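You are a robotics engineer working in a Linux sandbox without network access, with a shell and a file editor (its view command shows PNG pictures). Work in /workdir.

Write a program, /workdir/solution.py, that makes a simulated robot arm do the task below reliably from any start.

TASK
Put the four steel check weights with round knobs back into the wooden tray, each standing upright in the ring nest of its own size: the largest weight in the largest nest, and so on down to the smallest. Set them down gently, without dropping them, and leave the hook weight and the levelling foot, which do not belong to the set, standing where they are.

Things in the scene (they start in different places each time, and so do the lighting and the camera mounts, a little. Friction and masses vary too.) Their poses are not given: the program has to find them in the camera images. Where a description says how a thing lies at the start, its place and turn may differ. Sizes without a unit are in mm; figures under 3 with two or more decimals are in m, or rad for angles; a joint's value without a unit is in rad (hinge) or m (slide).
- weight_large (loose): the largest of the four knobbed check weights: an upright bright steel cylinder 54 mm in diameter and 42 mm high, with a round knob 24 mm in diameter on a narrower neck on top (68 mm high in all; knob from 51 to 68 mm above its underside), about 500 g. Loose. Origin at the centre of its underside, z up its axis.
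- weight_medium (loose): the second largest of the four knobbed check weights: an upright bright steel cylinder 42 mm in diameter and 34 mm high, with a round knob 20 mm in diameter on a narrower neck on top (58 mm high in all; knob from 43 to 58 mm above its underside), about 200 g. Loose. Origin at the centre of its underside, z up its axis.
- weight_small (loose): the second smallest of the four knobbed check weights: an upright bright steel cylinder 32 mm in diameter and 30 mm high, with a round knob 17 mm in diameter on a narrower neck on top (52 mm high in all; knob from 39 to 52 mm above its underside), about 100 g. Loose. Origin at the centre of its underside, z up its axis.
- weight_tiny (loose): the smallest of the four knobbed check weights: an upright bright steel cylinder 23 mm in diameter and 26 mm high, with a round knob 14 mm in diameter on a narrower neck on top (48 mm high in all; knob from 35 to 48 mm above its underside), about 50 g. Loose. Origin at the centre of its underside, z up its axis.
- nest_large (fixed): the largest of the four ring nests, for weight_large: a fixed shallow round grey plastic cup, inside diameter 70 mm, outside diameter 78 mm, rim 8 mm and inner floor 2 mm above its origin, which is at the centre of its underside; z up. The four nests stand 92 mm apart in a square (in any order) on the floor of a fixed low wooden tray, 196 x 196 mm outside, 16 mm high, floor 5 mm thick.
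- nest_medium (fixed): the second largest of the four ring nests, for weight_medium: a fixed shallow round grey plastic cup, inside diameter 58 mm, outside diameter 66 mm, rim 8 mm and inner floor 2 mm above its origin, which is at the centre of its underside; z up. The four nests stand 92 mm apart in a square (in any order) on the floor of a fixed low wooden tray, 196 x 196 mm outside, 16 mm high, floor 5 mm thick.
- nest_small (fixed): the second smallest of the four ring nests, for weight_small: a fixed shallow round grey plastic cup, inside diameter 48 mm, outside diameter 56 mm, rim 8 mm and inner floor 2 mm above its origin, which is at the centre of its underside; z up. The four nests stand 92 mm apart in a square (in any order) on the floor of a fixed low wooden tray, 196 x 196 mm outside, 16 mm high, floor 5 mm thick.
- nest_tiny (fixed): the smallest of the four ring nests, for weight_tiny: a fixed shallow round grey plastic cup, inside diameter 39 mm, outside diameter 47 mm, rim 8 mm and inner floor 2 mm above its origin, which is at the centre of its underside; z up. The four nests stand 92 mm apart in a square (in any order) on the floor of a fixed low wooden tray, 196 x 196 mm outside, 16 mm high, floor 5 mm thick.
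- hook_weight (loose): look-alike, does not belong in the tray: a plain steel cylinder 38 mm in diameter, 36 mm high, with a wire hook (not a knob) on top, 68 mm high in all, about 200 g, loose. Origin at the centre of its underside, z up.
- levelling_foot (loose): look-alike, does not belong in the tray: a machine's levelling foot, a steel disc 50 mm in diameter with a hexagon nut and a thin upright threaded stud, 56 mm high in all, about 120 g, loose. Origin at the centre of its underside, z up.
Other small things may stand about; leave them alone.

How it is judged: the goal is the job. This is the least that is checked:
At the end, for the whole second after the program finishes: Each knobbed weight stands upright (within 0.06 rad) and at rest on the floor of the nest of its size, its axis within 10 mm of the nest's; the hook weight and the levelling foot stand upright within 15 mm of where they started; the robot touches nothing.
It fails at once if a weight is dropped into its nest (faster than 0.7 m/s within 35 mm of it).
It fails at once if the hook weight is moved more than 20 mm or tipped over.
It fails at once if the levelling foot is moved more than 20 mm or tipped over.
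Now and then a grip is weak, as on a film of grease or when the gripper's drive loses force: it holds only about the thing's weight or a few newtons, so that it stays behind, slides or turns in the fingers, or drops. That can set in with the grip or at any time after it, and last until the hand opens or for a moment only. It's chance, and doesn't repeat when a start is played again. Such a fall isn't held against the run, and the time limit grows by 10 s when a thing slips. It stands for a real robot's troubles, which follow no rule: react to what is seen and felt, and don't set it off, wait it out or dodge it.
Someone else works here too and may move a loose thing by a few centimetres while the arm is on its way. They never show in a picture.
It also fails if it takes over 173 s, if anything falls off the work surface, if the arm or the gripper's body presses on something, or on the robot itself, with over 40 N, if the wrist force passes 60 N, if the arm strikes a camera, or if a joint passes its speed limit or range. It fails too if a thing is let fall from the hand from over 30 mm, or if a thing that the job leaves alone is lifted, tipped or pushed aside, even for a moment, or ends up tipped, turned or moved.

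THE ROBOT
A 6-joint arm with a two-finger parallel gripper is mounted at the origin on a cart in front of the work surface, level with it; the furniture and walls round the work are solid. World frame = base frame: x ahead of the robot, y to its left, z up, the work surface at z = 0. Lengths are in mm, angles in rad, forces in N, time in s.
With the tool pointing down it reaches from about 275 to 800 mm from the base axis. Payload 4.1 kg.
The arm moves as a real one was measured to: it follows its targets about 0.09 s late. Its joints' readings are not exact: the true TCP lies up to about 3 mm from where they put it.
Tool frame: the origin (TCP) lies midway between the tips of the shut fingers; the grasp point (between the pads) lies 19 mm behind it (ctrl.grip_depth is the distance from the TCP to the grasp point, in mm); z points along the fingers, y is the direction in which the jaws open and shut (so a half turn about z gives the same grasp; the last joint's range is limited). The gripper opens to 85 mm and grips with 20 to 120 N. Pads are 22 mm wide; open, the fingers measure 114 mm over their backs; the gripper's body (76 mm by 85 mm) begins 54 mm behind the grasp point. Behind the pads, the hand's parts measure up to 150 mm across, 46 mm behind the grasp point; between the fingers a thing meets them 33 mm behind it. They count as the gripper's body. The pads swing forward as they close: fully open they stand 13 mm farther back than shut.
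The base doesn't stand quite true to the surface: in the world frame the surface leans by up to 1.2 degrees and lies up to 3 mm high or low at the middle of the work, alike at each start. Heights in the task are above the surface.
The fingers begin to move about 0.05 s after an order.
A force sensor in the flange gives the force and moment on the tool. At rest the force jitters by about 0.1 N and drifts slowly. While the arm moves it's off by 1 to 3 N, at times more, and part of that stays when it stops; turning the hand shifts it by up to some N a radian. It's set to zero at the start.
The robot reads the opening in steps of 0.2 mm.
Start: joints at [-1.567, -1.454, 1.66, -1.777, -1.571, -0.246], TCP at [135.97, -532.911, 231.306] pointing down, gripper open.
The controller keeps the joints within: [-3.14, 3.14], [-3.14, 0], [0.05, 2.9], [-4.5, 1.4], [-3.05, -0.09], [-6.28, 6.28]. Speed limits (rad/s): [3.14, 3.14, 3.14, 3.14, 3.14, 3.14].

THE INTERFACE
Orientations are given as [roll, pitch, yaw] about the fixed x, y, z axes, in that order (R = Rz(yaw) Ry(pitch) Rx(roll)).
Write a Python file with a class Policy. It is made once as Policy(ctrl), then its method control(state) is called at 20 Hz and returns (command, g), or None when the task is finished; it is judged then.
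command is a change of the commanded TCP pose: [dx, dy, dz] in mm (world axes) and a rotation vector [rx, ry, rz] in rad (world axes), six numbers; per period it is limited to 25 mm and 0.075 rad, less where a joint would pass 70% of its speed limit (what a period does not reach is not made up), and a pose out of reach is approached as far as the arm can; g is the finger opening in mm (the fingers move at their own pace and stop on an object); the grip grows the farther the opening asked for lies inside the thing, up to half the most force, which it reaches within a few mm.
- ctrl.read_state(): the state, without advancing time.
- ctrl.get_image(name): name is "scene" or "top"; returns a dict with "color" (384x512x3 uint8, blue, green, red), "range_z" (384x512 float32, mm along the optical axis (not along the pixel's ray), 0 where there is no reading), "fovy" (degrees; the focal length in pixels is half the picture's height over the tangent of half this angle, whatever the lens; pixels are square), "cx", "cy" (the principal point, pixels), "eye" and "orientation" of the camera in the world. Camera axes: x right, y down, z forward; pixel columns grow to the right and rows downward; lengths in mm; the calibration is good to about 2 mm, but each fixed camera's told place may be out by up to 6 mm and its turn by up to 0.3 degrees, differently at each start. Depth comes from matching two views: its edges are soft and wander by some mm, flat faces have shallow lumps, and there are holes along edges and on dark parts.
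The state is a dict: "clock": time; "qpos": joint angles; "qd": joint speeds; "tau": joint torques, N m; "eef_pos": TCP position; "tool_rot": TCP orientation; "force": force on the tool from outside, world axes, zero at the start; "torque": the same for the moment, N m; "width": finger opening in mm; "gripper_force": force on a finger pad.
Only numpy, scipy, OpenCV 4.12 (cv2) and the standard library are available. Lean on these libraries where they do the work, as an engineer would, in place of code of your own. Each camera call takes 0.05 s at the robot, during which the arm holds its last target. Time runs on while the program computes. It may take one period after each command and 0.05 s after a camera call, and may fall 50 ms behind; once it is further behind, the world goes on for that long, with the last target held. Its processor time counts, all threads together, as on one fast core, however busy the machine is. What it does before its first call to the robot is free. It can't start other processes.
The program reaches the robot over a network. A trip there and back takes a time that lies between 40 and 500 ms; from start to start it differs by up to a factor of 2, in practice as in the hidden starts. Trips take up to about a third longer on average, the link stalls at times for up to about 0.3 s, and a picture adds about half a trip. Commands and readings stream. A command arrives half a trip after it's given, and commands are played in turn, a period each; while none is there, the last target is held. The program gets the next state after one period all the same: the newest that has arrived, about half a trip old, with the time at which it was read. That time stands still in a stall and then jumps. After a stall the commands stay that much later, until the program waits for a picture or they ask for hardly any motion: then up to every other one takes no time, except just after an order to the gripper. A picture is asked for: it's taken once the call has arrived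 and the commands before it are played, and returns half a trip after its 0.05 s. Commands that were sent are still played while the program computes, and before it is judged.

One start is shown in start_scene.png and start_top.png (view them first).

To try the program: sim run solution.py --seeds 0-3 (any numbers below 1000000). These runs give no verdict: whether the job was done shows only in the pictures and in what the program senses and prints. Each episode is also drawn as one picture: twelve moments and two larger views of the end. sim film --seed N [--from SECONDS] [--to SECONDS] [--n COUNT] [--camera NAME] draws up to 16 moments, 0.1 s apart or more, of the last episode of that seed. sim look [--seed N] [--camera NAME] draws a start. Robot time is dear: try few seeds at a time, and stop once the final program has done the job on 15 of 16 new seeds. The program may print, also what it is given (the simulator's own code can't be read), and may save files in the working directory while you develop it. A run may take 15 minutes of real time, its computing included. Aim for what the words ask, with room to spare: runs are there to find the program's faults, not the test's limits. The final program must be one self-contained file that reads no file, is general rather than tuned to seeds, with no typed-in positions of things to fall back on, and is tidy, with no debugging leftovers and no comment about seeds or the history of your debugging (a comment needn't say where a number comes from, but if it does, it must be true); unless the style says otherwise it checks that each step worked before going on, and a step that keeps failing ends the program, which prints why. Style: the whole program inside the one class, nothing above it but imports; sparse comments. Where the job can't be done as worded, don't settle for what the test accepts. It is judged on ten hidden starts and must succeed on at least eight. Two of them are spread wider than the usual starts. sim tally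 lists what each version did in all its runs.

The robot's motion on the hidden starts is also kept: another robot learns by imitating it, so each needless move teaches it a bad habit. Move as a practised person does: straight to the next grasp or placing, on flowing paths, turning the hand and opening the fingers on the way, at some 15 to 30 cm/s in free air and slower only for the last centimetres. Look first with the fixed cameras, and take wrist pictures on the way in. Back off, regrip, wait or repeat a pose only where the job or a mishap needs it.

View /workdir/start_scene.png

View /workdir/start_top.png

```bash
cd /workdir; ls -la; sim --help; sim run --help; sim look --help; sim film --help; nproc; python3 -c "import matplotlib; print('mpl')"
```

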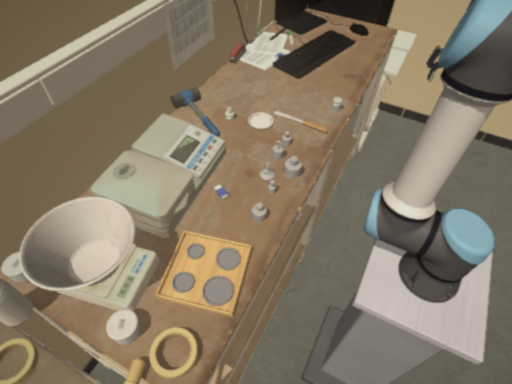

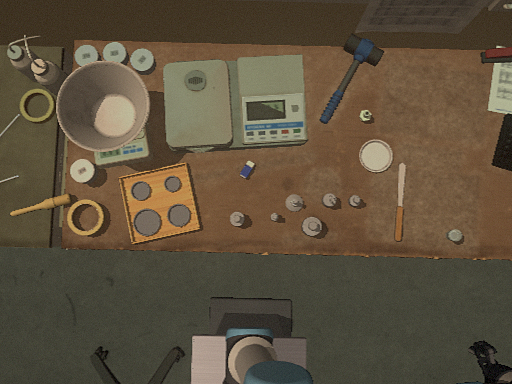

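```text
total 596
drwxr-xr-x  3 agent agent   4096 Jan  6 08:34 .
drwxr-xr-x 23 root  root    4096 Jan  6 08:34 ..
drwxr-xr-x  2 agent agent   4096 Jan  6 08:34 pics
-rw-r--r--  1 agent agent 248584 Jan  1  1970 start_scene.png
-rw-r--r--  1 agent agent 344514 Jan  1  1970 start_top.png
usage: sim [-h] {run,look,film,tally} ...

positional arguments:
  {run,look,film,tally}

options:
  -h, --help            show this help message and exit
usage: sim run [-h] [--seeds SEEDS] [--film] program

positional arguments:
  program

options:
  -h, --help     show this help message and exit
  --seeds SEEDS
  --film
usage: sim look [-h] [--seed SEED] [--camera CAMERA]

options:
  -h, --help       show this help message and exit
  --seed SEED
  --camera CAMERA
usage: sim film [-h] [--seed SEED] [--from START] [--to STOP] [--n N]
                [--camera CAMERA]

options:
  -h, --help       show this help message and exit
  --seed SEED
  --from START
  --to STOP
  --n N
  --camera CAMERA
4
Traceback (most recent call last):
  File "<string>", line 1, in <module>
    import matplotlib; print('mpl')
    ^^^^^^^^^^^^^^^^^
ModuleNotFoundError: No module named 'matplotlib'
```

```bash
cd /workdir; mkdir -p data; cat > cap.py <<'E'
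import numpy as np, pickle, os, time
class Policy:
    def __init__(s, ctrl):
        s.c=ctrl
    def control(s, st):
        d={'state':st,'imgs':[]}
        for i in range(3):
            for n in ('top','scene'):
                d['imgs'].append((n,s.c.get_image(n)))
                print(n, s.c.read_state()['clock'])
        k=len(os.listdir('/workdir/data'))
        pickle.dump(d,open(f'/workdir/data/{k:03d}.pkl','wb'))
        if k==0:
            print(st, [a for a in dir(s.c) if not a.startswith('_')], s.c.grip_depth)
        for n,im in d['imgs'][:2]: print(n,{k:v for k,v in im.items() if k not in('color','range_z')})
        return None
E
sim run cap.py --seeds 0-7; ls data pics
```

```text
seed 0: ran (2.63 s)
  peaks (forces smoothed over 0.04 s; joint_speed as a share of its limit): {'wrist_N': 0.03, 'joint_speed': 0.0}
  printed:
    top 0.175
    scene 0.3833
    top 0.6
    scene 0.8333
    top 1.0583
    scene 1.275
    top {'fovy': 41.127134984253956, 'cx': 253.88544059797252, 'cy': 192.41478312230032, 'eye': array([ 449.76975618,   21.31838563, 1454.71516944]), 'orientation': array([-3.07312749, -0.00914856, -1.56804293])}
    scene {'fovy': 58.66351788146426, 'cx': 251.74365844456017, 'cy': 193.53553076322927, 'eye': array([256.80224862, 562.51680476, 824.44071652]), 'orientation': array([-2.46018942e+00, -7.00385399e-04, -2.72613034e+00])}
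seed 1: ran (2.67 s)
  peaks (forces smoothed over 0.04 s; joint_speed as a share of its limit): {'wrist_N': 0.03, 'joint_speed': 0.0}
  printed:
    top 0.1667
    scene 0.3917
    top 0.625
    scene 0.85
    top 1.075
    scene 1.3083
    top {'fovy': 41.127134984253956, 'cx': 253.88544059797252, 'cy': 192.41478312230032, 'eye': array([ 449.48251197,   10.59386074, 1450.3168769 ]), 'orientation': array([-3.09569937, -0.01256903, -1.5899644 ])}
    scene {'fovy': 58.66351788146426, 'cx': 251.74365844456017, 'cy': 193.53553076322927, 'eye': array([273.00884322, 580.92061443, 826.73794035]), 'orientation': array([-2.46430547, -0.01229931, -2.66278775])}
seed 2: ran (2.99 s)
  peaks (forces smoothed over 0.04 s; joint_speed as a share of its limit): {'wrist_N': 0.03, 'joint_speed': 0.0}
  printed:
    top 0.2
    scene 0.4833
    top 0.7667
    scene 1.0417
    top 1.3333
    scene 1.6167
    {'clock': 0.0, 'qpos': array([-1.567068, -1.453488,  1.66002 , -1.777296, -1.570812, -0.246072]), 'qd': array([-3.20631810e-04, -6.23802173e-04,  1.63014975e-03,  2.38575799e-05,
            1.53521147e-03, -1.27070228e-03]), 'tau': array([ 5.28478942e-01, -2.82311074e+01, -2.26167264e+01, -2.50500842e+00,
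            1.99538109e-02, -3.83060145e-03]), 'eef_pos': array([ 135.98347652, -532.89885114,  231.28965316]), 'tool_rot': array([ 3.14158533e+00,  3.51709395e-05, -1.32099600e+00]), 'force': array([0., 0., 0.]), 'torque': array([-0.0001957 ,  0.00185204,  0.00139661]), 'gripper_force': 0.0, 'width': 85.34} ['MotionError', 'get_image', 'grip_depth', 'read_state'] 18.700000000000003
    top {'fovy': 41.127134984253956, 'cx': 253.88544059797252, 'cy': 192.41478312230032, 'eye': array([ 436.16883766,    3.29081476, 1479.43574214]), 'orientation': array([-3.07543423e+00, -2.88048236e-03, -1.60019531e+00])}
    scene {'fovy': 58.66351788146426, 'cx': 251.74365844456017, 'cy': 193.53553076322927, 'eye': array([252.2605828 , 562.28274012, 833.10071548]), 'orientation': array([-2.46525045, -0.01692173, -2.67771154])}
seed 3: ran (3.15 s)
  peaks (forces smoothed over 0.04 s; joint_speed as a share of its limit): {'wrist_N': 0.03, 'joint_speed': 0.0}
  printed:
    top 0.2167
    scene 0.525
    top 0.8417
    scene 1.1417
    top 1.4417
    scene 1.7667
    top {'fovy': 41.127134984253956, 'cx': 253.88544059797252, 'cy': 192.41478312230032, 'eye': array([ 451.34496698,    2.82503979, 1474.13861532]), 'orientation': array([-3.08874443, -0.00487493, -1.58328247])}
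    scene {'fovy': 58.66351788146426, 'cx': 251.74365844456017, 'cy': 193.53553076322927, 'eye': array([261.87289149, 573.99058618, 837.1384287 ]), 'orientation': array([-2.46744471, -0.02996655, -2.66064463])}
seed 4: ran (2.91 s)
  peaks (forces smoothed over 0.04 s; joint_speed as a share of its limit): {'wrist_N': 0.03, 'joint_speed': 0.0}
  printed:
    top 0.2
    scene 0.475
    top 0.7417
    scene 1.0083
    top 1.275
    scene 1.5417
    top {'fovy': 41.127134984253956, 'cx': 253.88544059797252, 'cy': 192.41478312230032, 'eye': array([ 451.62383545,    8.77452696, 1446.89746293]), 'orientation': array([-3.07086291, -0.01334481, -1.60356159])}
    scene {'fovy': 58.66351788146426, 'cx': 251.74365844456017, 'cy': 193.53553076322927, 'eye': array([268.52369157, 584.88717495, 848.42952484]), 'orientation': array([-2.46495889, -0.02202579, -2.67958908])}
seed 5: ran (2.52 s)
  peaks (forces smoothed over 0.04 s; joint_speed as a share of its limit): {'wrist_N': 0.03, 'joint_speed': 0.0}
  printed:
    top 0.15
    scene 0.3417
    top 0.5583
    scene 0.7583
    top 0.9667
    scene 1.1667
    top {'fovy': 41.127134984253956, 'cx': 253.88544059797252, 'cy': 192.41478312230032, 'eye': array([ 426.47443305,    9.1897007 , 1477.26591073]), 'orientation': array([-3.06543874, -0.00979594, -1.59056096])}
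    scene {'fovy': 58.66351788146426, 'cx': 251.74365844456017, 'cy': 193.53553076322927, 'eye': array([263.72089366, 590.18507825, 825.39756031]), 'orientation': array([-2.43329058, -0.00863561, -2.66302644])}
seed 6: ran (2.84 s)
  peaks (forces smoothed over 0.04 s; joint_speed as a share of its limit): {'wrist_N': 0.03, 'joint_speed': 0.0}
  printed:
    top 0.175
    scene 0.4083
    top 0.6417
    scene 0.8917
    top 1.25
    scene 1.4833
    top {'fovy': 41.127134984253956, 'cx': 253.88544059797252, 'cy': 192.41478312230032, 'eye': array([ 434.26755386,   -9.52696988, 1478.19578608]), 'orientation': array([-3.07821795, -0.00501808, -1.54691588])}
    scene {'fovy': 58.66351788146426, 'cx': 251.74365844456017, 'cy': 193.53553076322927, 'eye': array([274.88747796, 590.58135195, 849.32037615]), 'orientation': array([-2.45520398e+00, -7.87004809e-04, -2.70484550e+00])}
seed 7: ran (2.71 s)
  peaks (forces smoothed over 0.04 s; joint_speed as a share of its limit): {'wrist_N': 0.03, 'joint_speed': 0.0}
  printed:
    top 0.175
    scene 0.4167
    top 0.6333
    scene 0.8833
    top 1.1167
    scene 1.35
    top {'fovy': 41.127134984253956, 'cx': 253.88544059797252, 'cy': 192.41478312230032, 'eye': array([ 450.75500069,   19.49409692, 1446.95142749]), 'orientation': array([-3.08894007, -0.03203559, -1.58617649])}
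    scene {'fovy': 58.66351788146426, 'cx': 251.74365844456017, 'cy': 193.53553076322927, 'eye': array([242.8293849 , 569.16249479, 821.54296288]), 'orientation': array([-2.42821029, -0.00819879, -2.66208039])}
8 run
data:
000.pkl
001.pkl
002.pkl
003.pkl
004.pkl
005.pkl
006.pkl
007.pkl

pics:
```

```bash
cd /workdir; ls -R . | head -40; cat > viz.py <<'E'
import numpy as np, pickle, cv2, glob
from scipy.spatial.transform import Rotation as R
def load(k): return pickle.load(open(f'data/{k:03d}.pkl','rb'))
def cloud(im):
    f=192/np.tan(np.radians(im['fovy'])/2)
    v,u=np.mgrid[:384,:512]; z=im['range_z']
    p=np.stack([(u-im['cx'])/f*z,(v-im['cy'])/f*z,z],-1)
    P=p@R.from_euler('xyz',im['orientation']).as_matrix().T+im['eye']
    P[z==0]=np.nan
    return P
if __name__=='__main__':
    for n,j in(('top',0),('scene',1)):
        t=[load(k)['imgs'][j][1]['color'] for k in range(8)]
        if j==0: t=[cv2.resize(a[100:280,60:460],None,fx=2,fy=2,interpolation=cv2.INTER_CUBIC) for a in t]
        else: t=[cv2.resize(a[80:340,100:400],None,fx=1.6,fy=1.6,interpolation=cv2.INTER_CUBIC) for a in t]
        c=2 if j==0 else 4
        cv2.imwrite(f'pics/all_{n}.png',np.vstack([np.hstack(t[i:i+c]) for i in range(0,8,c)]))
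    d=load(0); out=[]
    for j,(sl) in ((0,np.s_[130:270,100:400]),(1,np.s_[100:330,130:430])):
        im=d['imgs'][j][1]; P=cloud(im); h=cv2.applyColorMap(np.clip((np.nan_to_num(P[...,2])+10)*3,0,255).astype('u1'),cv2.COLORMAP_TURBO); h[im['range_z']==0]=0
        out.append(np.hstack([cv2.resize(a[sl],None,fx=3,fy=3,interpolation=cv2.INTER_NEAREST) for a in(im['color'],h)]))
    cv2.imwrite('pics/d.png',np.vstack(out))
E
python3 viz.py
```

View /workdir/pics/all_top.png

View /workdir/pics/all_scene.png

View /workdir/pics/d.png

```text
.:
cap.py
data
pics
start_scene.png
start_top.png

./data:
000.pkl
001.pkl
002.pkl
003.pkl
004.pkl
005.pkl
006.pkl
007.pkl

./pics:
```

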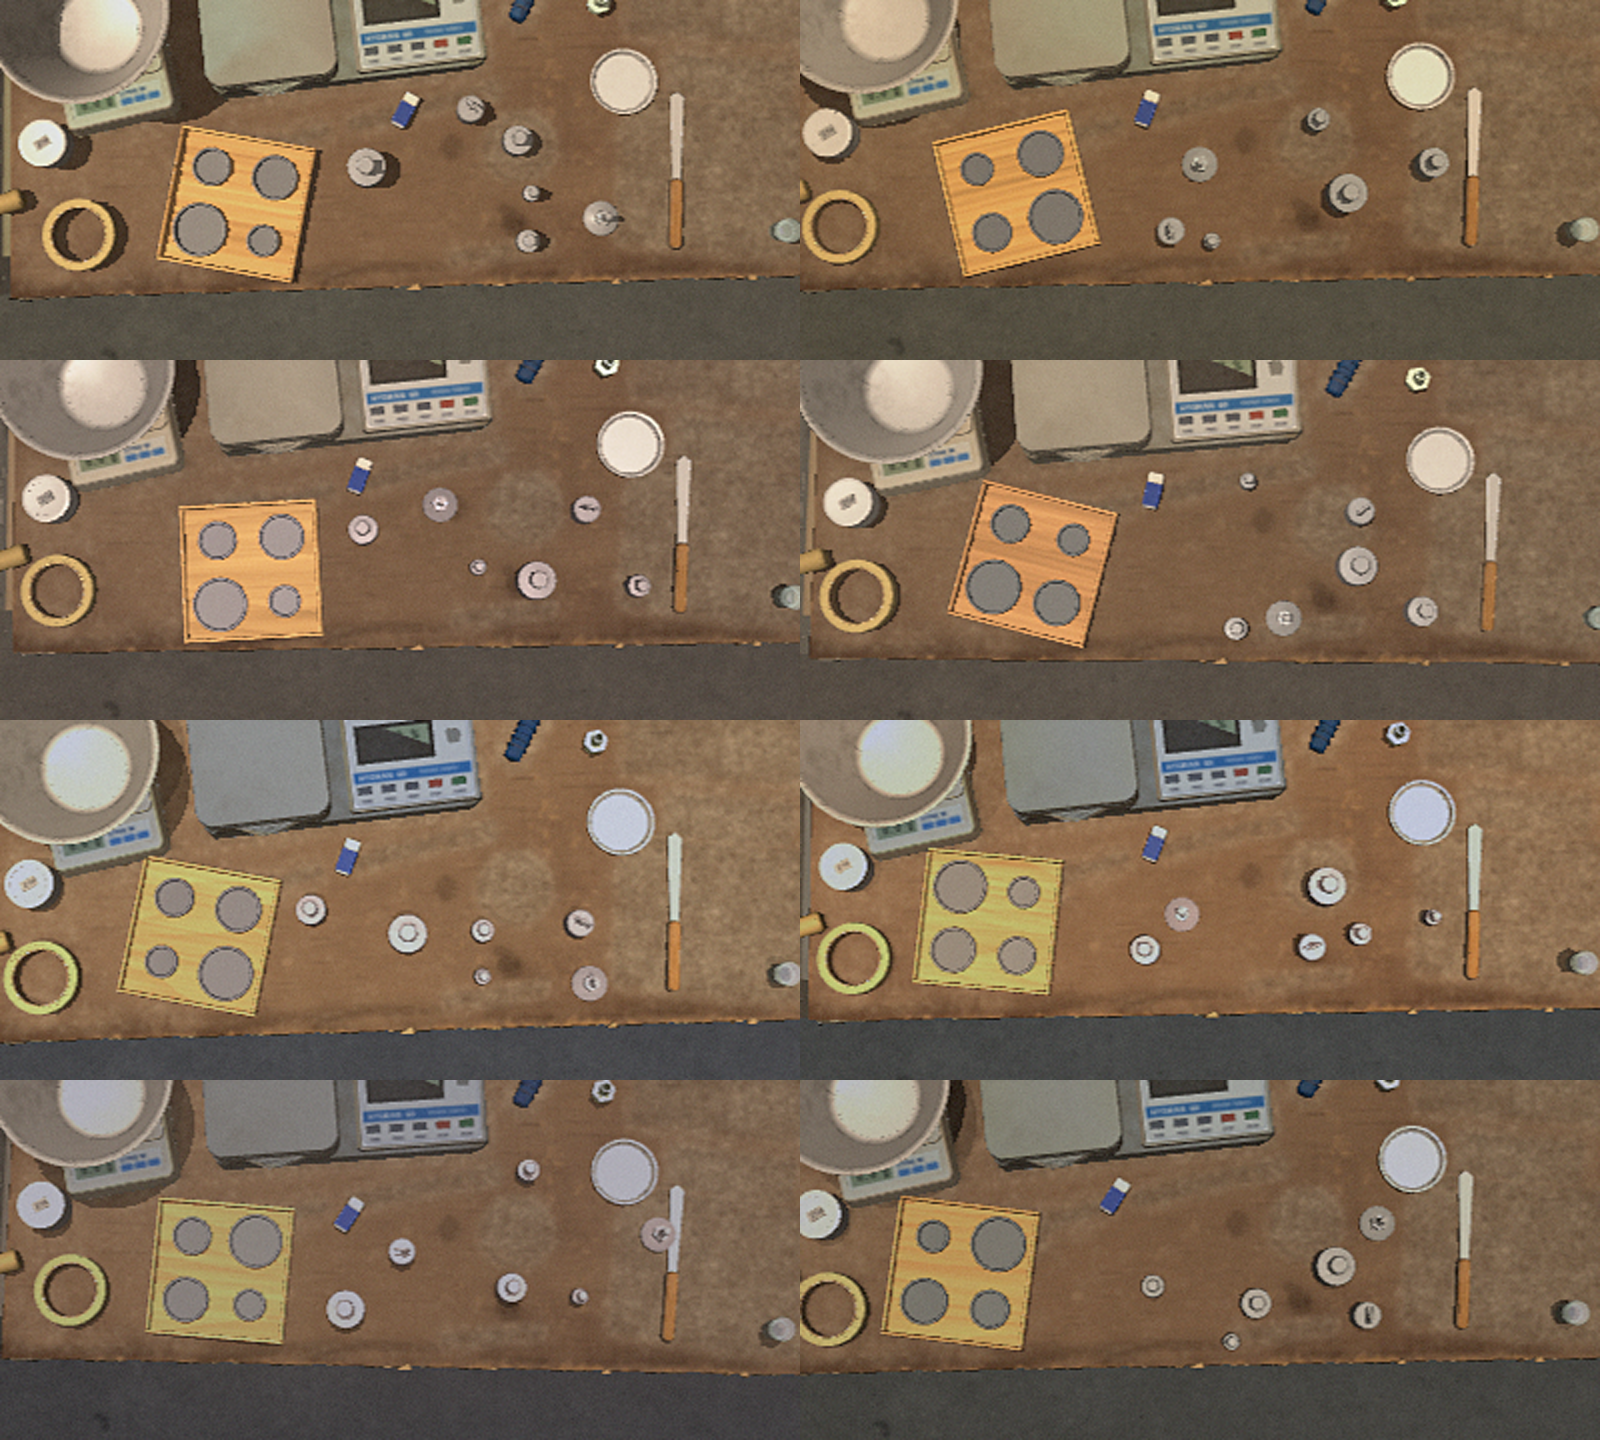

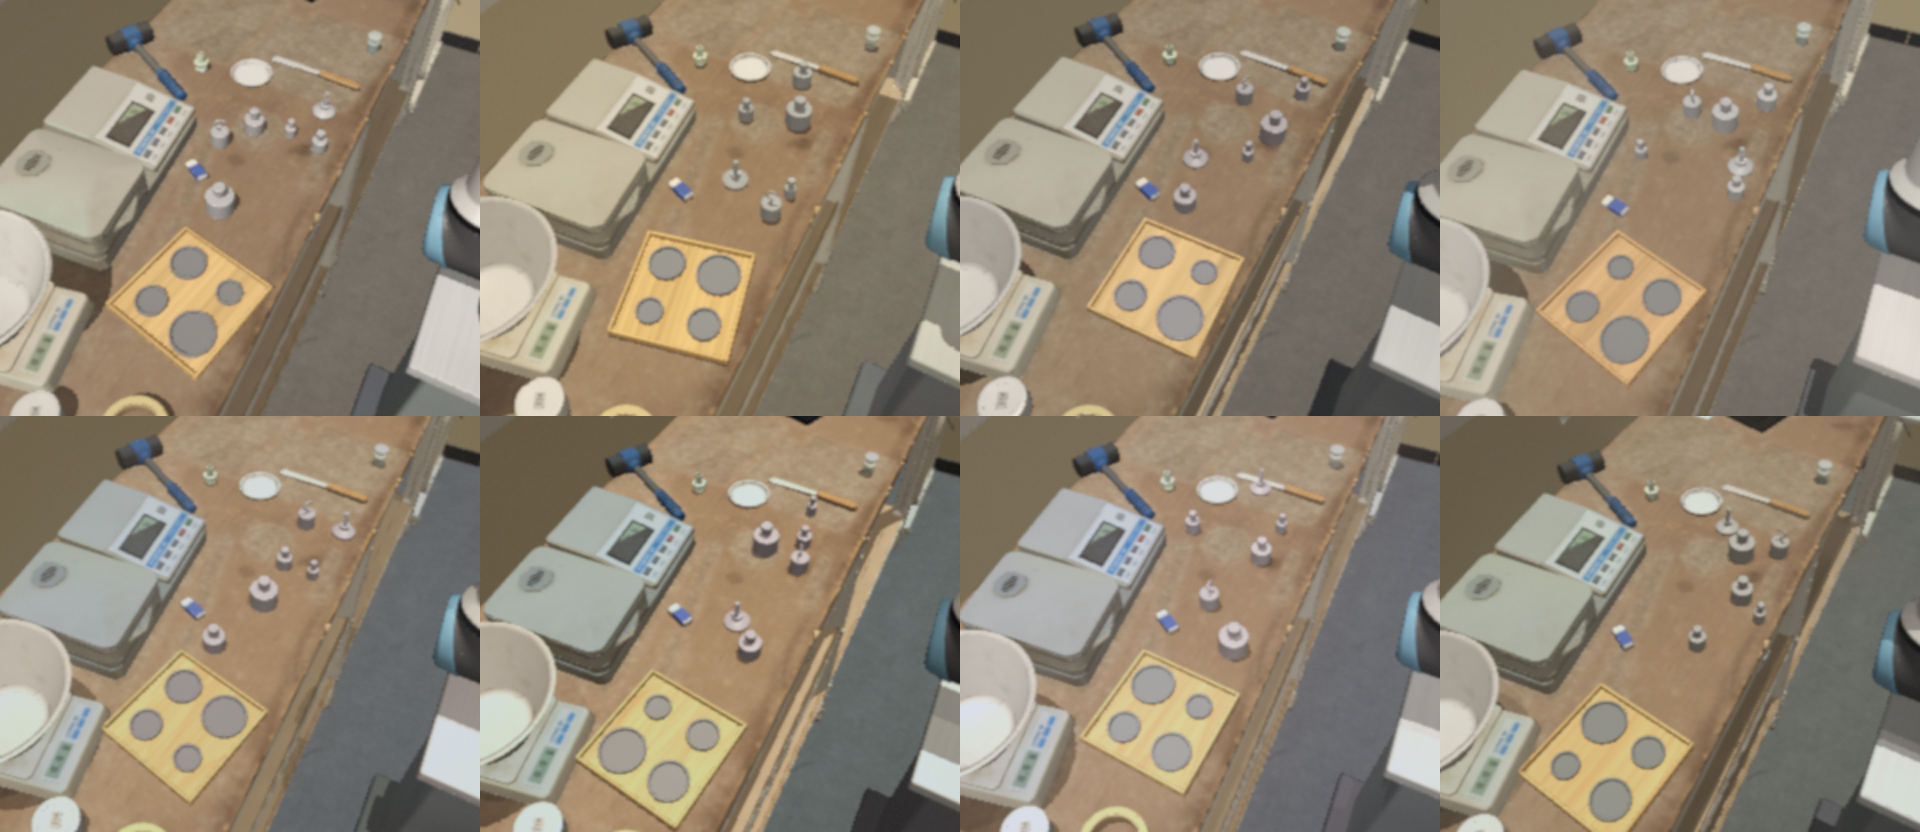

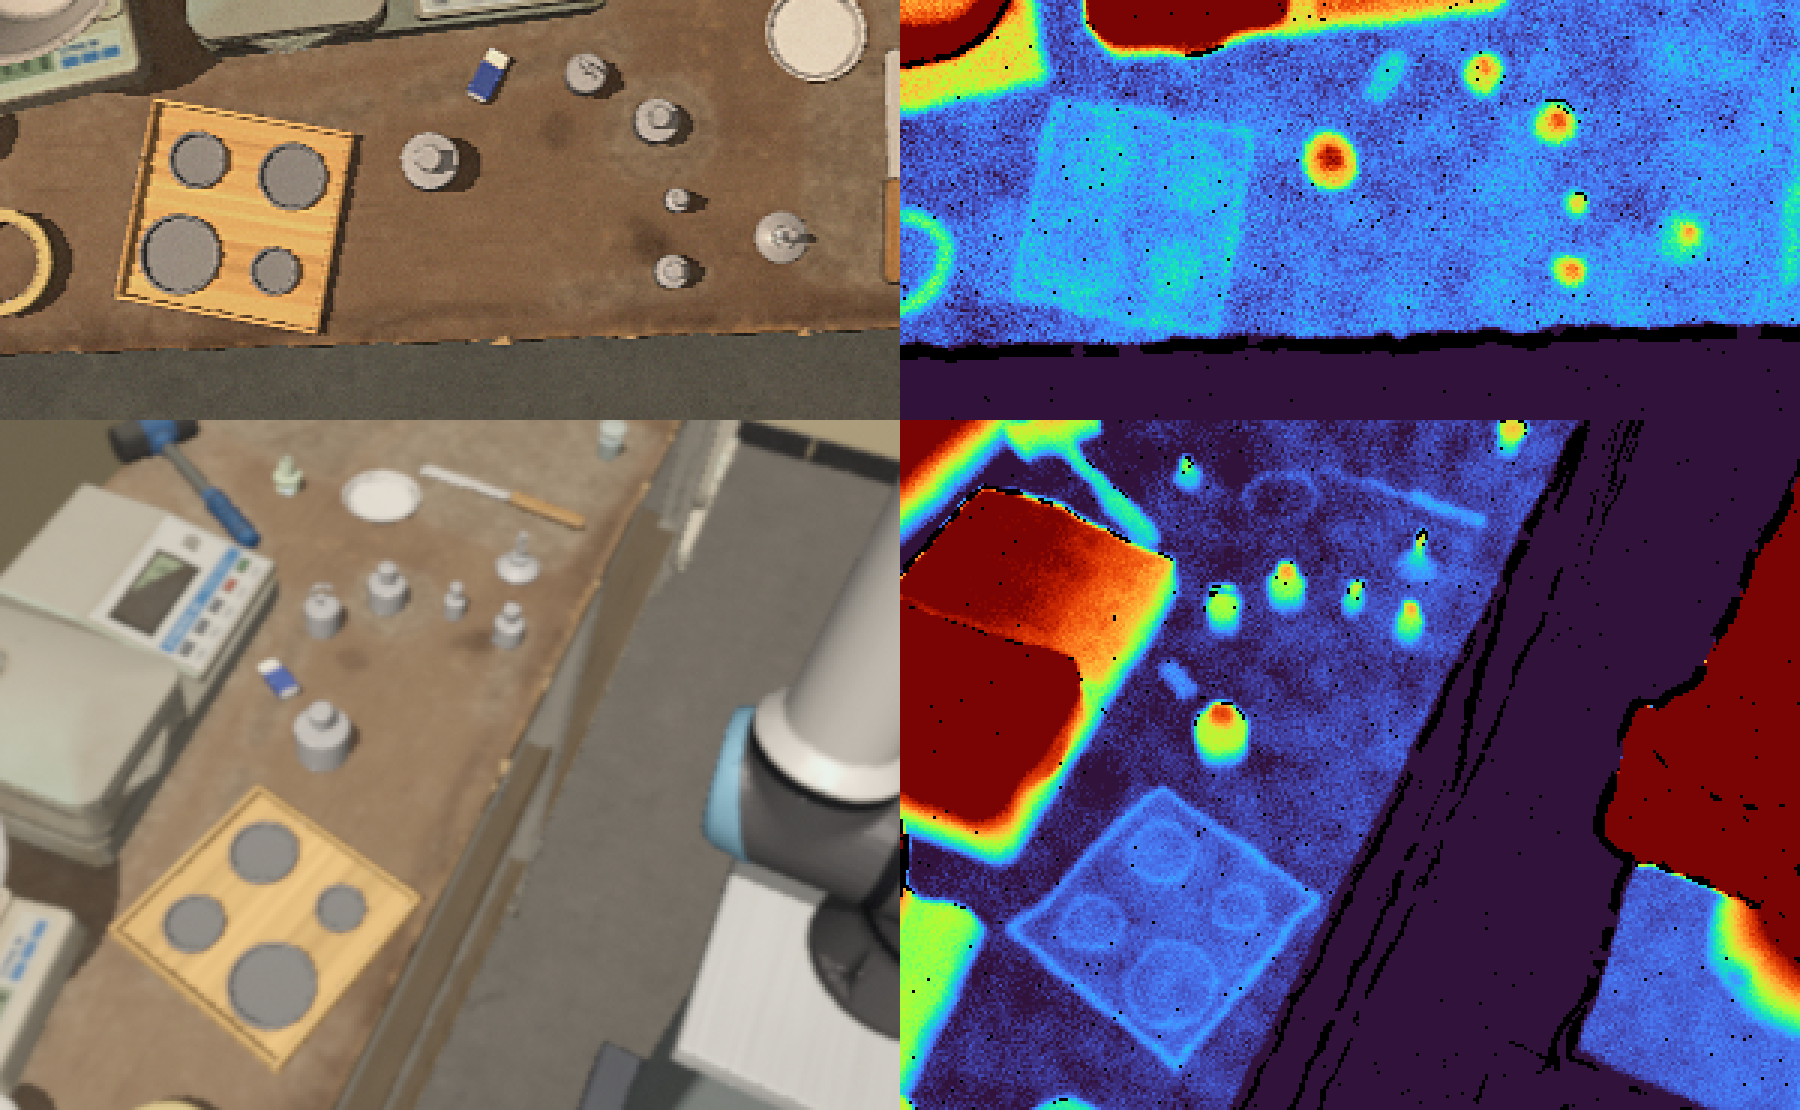

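```bash
cd /workdir; cat > an1.py <<'E'
from viz import *
from scipy import ndimage as ni
np.set_printoptions(precision=2,suppress=True,linewidth=150)
rows=[]
for k in range(8):
    d=load(k); row=[]
    for j in (0,1):
        im=d['imgs'][j][1]; P=cloud(im)
        m=(P[...,0]>300)&(P[...,0]<750)&(abs(P[...,1])<500)&(abs(P[...,2])<30)
        Q=P[m]; A=np.c_[Q[:,0]-450,Q[:,1],np.ones(len(Q))]; w=np.ones(len(Q),bool)
        for t in (15,10,7,6,5,5,5):
            c=np.linalg.lstsq(A[w],Q[w,2],rcond=None)[0]; r=Q[:,2]-A@c; w=abs(r)<t
        z=[d['imgs'][j+2*i][1]['range_z'][m] for i in range(3)]
        ok=w&(z[1]>0)
        print(k,j,'tilt deg',np.degrees(c[:2]),'z',c[2].round(1),'rms',r[w].std().round(2),'temporal',((z[0]-z[1])[ok].std()/1.414).round(2), 'same pose',np.allclose(im['eye'],d['imgs'][j+2][1]['eye']))
        if k<3:
            Ps=np.nanmean([cloud(d['imgs'][j+2*i][1]) for i in range(3)],0)
            H=Ps[...,2]-(c[0]*(Ps[...,0]-450)+c[1]*Ps[...,1]+c[2])
            row.append(cv2.applyColorMap(np.clip((np.nan_to_num(H)+8)*12,0,255).astype('u1'),cv2.COLORMAP_TURBO))
    if k<3: rows.append(np.hstack(row))
cv2.imwrite('pics/d.png',np.vstack(rows))
E
python3 an1.py 2>/dev/null
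```

View /workdir/pics/d.png

```text
0 0 tilt deg [-0.66 -0.24] z 3.9 rms 2.66 temporal 3.14 same pose True
0 1 tilt deg [-0.8  -0.14] z -4.7 rms 2.17 temporal 2.16 same pose True
1 0 tilt deg [-0.88 -0.1 ] z -1.0 rms 2.59 temporal 3.07 same pose True
1 1 tilt deg [-0.67 -0.24] z -0.6 rms 2.07 temporal 2.13 same pose True
2 0 tilt deg [-0.87 -0.55] z -1.0 rms 2.61 temporal 3.11 same pose True
2 1 tilt deg [-0.72 -0.6 ] z 3.5 rms 2.08 temporal 2.11 same pose True
3 0 tilt deg [-0.89 -0.31] z 4.8 rms 2.63 temporal 3.05 same pose True
3 1 tilt deg [-0.91 -0.17] z 1.9 rms 2.09 temporal 2.04 same pose True
4 0 tilt deg [-0.8  -0.28] z -1.1 rms 2.63 temporal 3.08 same pose True
4 1 tilt deg [-0.84 -0.41] z 5.7 rms 2.11 temporal 2.12 same pose True
5 0 tilt deg [-0.95 -0.29] z 0.7 rms 2.63 temporal 3.17 same pose True
5 1 tilt deg [-0.82 -0.52] z 6.3 rms 2.17 temporal 2.12 same pose True
6 0 tilt deg [-0.68 -0.41] z 8.6 rms 2.61 temporal 3.15 same pose True
6 1 tilt deg [-0.59 -0.41] z 5.6 rms 2.15 temporal 2.15 same pose True
7 0 tilt deg [-0.31 -0.13] z -1.9 rms 2.63 temporal 3.1 same pose True
7 1 tilt deg [-0.84 -0.3 ] z -1.8 rms 2.2 temporal 2.13 same pose True
```

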